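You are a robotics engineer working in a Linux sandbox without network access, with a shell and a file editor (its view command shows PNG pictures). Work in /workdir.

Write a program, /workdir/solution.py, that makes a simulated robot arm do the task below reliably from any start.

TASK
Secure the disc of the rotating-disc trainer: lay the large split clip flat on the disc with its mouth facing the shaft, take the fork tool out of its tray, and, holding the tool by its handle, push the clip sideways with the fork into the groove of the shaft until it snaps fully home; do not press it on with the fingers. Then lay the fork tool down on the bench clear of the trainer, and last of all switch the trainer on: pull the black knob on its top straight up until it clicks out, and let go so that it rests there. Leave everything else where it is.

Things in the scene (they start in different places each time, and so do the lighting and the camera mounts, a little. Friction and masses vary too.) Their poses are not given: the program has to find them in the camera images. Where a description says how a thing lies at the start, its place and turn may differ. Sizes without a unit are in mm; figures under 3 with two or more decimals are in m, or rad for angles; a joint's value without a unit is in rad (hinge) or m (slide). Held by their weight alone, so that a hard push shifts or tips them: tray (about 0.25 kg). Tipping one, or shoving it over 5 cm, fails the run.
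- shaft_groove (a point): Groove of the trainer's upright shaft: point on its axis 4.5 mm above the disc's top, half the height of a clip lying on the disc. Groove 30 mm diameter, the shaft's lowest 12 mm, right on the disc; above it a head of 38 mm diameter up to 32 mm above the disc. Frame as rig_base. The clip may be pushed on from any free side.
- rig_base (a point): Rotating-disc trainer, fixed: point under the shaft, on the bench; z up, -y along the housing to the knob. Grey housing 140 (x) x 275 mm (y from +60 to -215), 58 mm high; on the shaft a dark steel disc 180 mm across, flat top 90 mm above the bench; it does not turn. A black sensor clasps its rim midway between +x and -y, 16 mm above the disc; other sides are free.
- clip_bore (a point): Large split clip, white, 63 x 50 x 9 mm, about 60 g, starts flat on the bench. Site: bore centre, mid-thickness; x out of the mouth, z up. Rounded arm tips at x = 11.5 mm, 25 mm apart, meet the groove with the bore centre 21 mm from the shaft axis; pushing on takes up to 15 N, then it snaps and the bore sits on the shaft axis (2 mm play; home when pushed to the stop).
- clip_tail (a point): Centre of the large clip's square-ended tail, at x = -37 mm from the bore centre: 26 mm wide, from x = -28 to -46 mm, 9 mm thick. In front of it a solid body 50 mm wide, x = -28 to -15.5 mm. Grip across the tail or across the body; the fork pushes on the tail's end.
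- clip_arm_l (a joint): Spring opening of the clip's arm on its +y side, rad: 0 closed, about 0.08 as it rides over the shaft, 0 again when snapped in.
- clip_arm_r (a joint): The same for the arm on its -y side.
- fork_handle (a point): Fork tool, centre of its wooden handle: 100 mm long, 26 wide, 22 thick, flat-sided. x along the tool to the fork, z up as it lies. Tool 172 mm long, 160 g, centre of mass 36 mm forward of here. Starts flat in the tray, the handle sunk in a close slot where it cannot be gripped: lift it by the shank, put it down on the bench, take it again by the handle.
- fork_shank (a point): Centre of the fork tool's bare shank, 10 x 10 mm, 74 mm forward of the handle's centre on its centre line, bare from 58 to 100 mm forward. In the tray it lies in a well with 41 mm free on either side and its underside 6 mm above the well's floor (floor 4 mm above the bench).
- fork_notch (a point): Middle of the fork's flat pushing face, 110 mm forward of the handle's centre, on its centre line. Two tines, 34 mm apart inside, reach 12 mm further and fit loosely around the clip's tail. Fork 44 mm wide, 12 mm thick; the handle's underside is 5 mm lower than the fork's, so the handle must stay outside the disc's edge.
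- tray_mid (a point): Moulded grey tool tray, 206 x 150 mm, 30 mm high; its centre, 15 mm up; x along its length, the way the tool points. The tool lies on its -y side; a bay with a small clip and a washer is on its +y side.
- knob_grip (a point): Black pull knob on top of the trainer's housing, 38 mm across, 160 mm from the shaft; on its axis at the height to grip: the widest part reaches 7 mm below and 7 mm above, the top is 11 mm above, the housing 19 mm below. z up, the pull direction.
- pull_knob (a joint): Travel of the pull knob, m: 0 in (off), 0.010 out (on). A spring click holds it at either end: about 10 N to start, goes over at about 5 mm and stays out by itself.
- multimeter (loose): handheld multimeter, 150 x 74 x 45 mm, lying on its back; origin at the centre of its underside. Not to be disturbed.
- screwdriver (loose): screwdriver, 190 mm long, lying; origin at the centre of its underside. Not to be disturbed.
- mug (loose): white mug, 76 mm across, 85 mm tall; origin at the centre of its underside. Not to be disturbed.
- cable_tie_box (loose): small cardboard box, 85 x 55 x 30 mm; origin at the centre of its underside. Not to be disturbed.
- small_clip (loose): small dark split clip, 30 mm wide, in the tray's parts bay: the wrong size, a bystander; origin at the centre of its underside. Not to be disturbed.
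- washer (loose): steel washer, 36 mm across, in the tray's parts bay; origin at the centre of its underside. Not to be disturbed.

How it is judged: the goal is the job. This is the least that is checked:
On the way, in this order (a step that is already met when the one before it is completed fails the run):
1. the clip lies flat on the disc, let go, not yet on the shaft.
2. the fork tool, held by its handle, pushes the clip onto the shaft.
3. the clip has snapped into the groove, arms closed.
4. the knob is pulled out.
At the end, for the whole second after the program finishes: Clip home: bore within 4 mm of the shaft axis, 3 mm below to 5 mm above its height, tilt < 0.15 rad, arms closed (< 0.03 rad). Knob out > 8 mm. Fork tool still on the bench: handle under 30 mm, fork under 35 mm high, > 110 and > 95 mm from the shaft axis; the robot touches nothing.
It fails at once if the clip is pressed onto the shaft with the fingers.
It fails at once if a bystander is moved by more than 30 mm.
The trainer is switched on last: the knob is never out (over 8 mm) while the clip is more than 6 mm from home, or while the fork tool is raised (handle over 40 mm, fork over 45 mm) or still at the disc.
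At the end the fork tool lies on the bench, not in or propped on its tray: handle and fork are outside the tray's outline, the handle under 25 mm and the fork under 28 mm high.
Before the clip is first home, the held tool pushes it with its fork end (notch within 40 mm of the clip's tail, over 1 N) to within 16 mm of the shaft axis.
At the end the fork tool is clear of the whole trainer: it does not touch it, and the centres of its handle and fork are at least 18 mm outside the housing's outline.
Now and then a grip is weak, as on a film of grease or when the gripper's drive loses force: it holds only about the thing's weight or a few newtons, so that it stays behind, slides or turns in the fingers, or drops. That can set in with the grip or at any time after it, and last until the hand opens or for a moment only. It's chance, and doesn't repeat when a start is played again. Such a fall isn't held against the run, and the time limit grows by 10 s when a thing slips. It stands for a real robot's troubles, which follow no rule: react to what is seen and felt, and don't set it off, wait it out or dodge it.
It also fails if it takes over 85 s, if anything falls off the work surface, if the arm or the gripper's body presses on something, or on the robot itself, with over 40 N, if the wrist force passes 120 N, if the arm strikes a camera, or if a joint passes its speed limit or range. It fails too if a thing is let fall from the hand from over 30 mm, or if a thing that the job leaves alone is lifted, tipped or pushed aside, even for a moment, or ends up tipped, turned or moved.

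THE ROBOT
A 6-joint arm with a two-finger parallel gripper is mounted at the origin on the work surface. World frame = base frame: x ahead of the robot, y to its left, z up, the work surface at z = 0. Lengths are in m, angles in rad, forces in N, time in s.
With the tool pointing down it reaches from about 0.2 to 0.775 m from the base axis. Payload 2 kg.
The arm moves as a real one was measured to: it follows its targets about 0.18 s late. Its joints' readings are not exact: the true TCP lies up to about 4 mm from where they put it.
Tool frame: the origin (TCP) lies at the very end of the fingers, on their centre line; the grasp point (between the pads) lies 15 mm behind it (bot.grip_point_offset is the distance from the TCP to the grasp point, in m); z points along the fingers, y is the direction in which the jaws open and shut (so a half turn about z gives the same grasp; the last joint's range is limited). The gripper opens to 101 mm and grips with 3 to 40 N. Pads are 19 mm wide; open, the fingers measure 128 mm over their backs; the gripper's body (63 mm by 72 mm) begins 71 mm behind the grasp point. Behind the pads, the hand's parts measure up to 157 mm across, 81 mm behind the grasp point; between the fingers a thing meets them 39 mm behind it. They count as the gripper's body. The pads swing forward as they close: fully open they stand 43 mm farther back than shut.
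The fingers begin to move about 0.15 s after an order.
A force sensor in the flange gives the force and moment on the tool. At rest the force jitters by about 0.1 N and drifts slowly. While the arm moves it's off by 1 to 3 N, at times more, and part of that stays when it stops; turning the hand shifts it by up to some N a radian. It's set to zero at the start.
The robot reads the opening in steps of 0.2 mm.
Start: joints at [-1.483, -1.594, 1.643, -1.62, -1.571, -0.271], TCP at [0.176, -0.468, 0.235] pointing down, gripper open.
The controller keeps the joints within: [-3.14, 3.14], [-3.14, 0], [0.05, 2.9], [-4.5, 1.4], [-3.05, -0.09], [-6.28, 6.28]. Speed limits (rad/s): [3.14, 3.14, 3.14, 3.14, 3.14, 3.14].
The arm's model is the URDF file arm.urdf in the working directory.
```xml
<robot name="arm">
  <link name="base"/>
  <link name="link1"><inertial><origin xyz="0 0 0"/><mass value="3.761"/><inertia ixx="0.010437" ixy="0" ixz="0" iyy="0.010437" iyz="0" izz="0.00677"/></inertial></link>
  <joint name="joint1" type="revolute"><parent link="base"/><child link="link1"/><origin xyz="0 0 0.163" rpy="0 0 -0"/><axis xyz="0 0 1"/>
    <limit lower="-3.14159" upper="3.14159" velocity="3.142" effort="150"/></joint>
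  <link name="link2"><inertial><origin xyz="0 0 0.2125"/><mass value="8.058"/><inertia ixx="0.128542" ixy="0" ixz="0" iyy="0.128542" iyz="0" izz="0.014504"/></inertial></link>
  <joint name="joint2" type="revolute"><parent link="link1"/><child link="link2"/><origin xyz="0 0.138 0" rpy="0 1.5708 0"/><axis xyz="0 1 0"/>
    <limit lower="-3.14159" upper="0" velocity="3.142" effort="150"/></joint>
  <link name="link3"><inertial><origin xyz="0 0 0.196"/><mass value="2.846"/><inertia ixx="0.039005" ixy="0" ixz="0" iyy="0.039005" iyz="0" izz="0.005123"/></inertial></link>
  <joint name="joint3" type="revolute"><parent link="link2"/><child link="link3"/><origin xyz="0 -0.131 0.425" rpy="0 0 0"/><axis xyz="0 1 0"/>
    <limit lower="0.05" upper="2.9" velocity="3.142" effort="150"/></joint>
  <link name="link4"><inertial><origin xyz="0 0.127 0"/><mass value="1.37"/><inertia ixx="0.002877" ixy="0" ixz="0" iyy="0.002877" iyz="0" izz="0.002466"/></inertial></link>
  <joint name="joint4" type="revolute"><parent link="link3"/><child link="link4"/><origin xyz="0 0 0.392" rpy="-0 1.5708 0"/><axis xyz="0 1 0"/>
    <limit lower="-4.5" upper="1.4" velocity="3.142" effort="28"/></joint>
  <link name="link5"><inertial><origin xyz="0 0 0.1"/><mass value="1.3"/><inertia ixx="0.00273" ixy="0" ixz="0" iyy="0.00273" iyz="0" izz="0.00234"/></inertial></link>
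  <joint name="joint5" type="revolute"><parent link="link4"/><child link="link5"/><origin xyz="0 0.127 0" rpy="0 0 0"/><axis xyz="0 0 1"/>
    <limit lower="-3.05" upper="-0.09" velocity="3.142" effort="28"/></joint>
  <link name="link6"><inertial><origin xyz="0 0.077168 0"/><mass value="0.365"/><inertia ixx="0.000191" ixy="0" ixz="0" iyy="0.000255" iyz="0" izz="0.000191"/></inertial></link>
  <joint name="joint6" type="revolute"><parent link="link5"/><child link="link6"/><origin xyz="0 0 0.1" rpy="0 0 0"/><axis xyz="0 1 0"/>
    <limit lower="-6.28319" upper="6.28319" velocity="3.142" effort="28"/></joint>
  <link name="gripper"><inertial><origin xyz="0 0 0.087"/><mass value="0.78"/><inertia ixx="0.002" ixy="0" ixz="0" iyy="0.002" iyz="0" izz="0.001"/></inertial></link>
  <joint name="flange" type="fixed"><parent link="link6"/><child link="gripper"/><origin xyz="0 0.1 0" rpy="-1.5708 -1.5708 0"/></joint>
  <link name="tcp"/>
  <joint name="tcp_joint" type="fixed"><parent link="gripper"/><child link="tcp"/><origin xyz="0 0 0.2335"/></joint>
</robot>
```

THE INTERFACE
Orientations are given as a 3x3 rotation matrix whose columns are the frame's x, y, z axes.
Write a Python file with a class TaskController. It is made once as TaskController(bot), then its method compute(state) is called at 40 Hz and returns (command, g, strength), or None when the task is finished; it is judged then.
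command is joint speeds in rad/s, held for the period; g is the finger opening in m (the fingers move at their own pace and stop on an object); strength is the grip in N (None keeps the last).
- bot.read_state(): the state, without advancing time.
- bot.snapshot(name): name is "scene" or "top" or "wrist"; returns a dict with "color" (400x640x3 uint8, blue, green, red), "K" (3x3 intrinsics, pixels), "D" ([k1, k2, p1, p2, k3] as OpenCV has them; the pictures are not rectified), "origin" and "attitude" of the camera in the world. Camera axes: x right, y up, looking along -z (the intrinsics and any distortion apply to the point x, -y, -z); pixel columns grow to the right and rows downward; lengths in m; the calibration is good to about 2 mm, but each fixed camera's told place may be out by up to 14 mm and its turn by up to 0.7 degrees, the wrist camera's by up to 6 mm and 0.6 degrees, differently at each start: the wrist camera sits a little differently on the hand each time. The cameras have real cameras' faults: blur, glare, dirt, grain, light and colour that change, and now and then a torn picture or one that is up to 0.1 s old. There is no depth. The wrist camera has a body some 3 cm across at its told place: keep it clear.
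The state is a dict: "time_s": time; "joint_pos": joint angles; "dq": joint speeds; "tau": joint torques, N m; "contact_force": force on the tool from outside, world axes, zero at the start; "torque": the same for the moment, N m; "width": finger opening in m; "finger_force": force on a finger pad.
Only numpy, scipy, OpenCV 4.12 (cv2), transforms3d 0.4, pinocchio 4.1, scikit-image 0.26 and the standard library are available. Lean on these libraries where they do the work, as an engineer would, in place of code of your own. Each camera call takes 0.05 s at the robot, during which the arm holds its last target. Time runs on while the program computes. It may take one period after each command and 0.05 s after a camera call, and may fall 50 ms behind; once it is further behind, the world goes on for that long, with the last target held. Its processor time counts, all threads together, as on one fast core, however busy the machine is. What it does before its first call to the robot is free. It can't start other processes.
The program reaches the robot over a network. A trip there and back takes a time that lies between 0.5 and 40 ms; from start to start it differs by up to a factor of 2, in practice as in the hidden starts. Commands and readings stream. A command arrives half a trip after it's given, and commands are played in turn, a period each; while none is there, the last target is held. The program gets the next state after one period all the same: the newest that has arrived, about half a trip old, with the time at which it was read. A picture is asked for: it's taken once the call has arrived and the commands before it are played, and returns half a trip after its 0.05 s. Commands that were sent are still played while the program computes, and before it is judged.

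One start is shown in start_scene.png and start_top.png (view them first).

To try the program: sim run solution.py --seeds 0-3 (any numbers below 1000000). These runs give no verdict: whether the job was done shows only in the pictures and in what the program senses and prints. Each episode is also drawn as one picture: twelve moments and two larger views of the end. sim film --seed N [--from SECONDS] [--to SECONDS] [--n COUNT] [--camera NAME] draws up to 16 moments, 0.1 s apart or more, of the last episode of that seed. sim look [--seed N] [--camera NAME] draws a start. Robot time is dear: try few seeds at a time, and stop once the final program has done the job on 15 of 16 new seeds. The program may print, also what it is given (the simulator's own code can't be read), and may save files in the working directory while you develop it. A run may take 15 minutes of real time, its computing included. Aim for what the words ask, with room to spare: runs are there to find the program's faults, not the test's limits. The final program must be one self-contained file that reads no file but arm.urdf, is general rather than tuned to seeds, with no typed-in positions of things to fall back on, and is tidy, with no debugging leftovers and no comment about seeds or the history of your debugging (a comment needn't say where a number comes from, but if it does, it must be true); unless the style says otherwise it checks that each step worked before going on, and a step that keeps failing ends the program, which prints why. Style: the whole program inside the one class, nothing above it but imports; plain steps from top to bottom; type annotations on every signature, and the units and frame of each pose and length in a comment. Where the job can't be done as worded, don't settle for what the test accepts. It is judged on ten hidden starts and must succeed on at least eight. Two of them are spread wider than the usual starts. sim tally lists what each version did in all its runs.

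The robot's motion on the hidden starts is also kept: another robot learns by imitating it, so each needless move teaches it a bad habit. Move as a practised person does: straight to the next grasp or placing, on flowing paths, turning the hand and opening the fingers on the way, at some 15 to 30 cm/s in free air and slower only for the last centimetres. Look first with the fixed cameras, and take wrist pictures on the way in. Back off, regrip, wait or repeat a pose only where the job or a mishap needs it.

View /workdir/start_scene.png

View /workdir/start_top.png

```bash
cd /workdir; ls -la; sim --help; sim run --help; sim look --help; sim film --help; nproc; python -V
```

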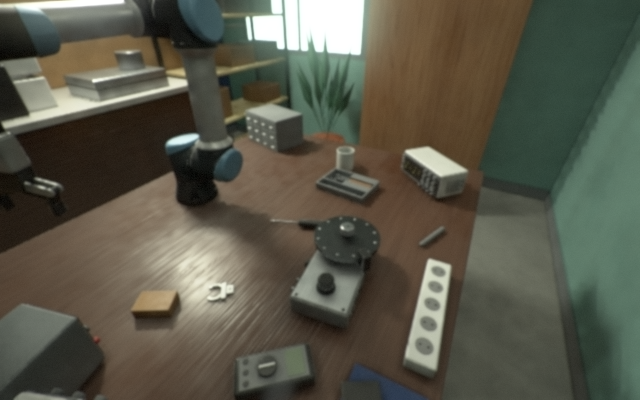

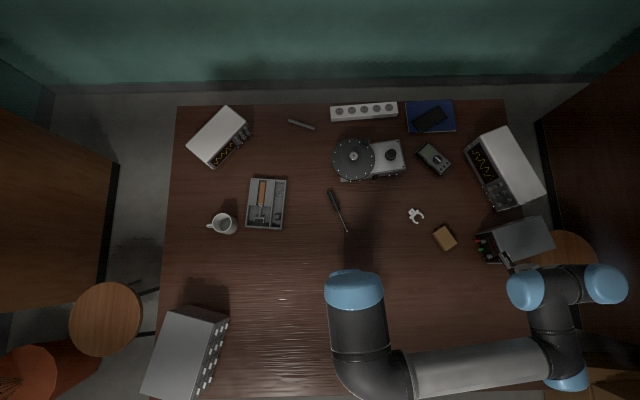

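```text
total 604
drwxr-xr-x  3 agent agent   4096 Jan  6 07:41 .
drwxr-xr-x 23 root  root    4096 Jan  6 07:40 ..
-rw-r--r--  1 agent agent   2854 Jan  1  1970 arm.urdf
drwxr-xr-x  2 agent agent   4096 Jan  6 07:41 pics
-rw-r--r--  1 agent agent 302916 Jan  1  1970 start_scene.png
-rw-r--r--  1 agent agent 297652 Jan  1  1970 start_top.png
usage: sim [-h] {run,look,film,tally} ...

positional arguments:
  {run,look,film,tally}

options:
  -h, --help            show this help message and exit
usage: sim run [-h] [--seeds SEEDS] [--film] program

positional arguments:
  program

options:
  -h, --help     show this help message and exit
  --seeds SEEDS
  --film
usage: sim look [-h] [--seed SEED] [--camera CAMERA]

options:
  -h, --help       show this help message and exit
  --seed SEED
  --camera CAMERA
usage: sim film [-h] [--seed SEED] [--from START] [--to STOP] [--n N]
                [--camera CAMERA]

options:
  -h, --help       show this help message and exit
  --seed SEED
  --from START
  --to STOP
  --n N
  --camera CAMERA
4
Python 3.13.15
```

```bash
cd /workdir; ls pics; for s in 0 1 2 3; do sim look --seed $s --camera top; done; sim look --seed 0 --camera wrist; sim look --seed 0; ls pics; sim tally
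```

```text
picture: /workdir/pics/look_1.png
picture: /workdir/pics/look_2.png
picture: /workdir/pics/look_3.png
picture: /workdir/pics/look_4.png
picture: /workdir/pics/look_5.png
picture: /workdir/pics/look_6.png
look_1.png
look_2.png
look_3.png
look_4.png
look_5.png
look_6.png
no runs yet
```

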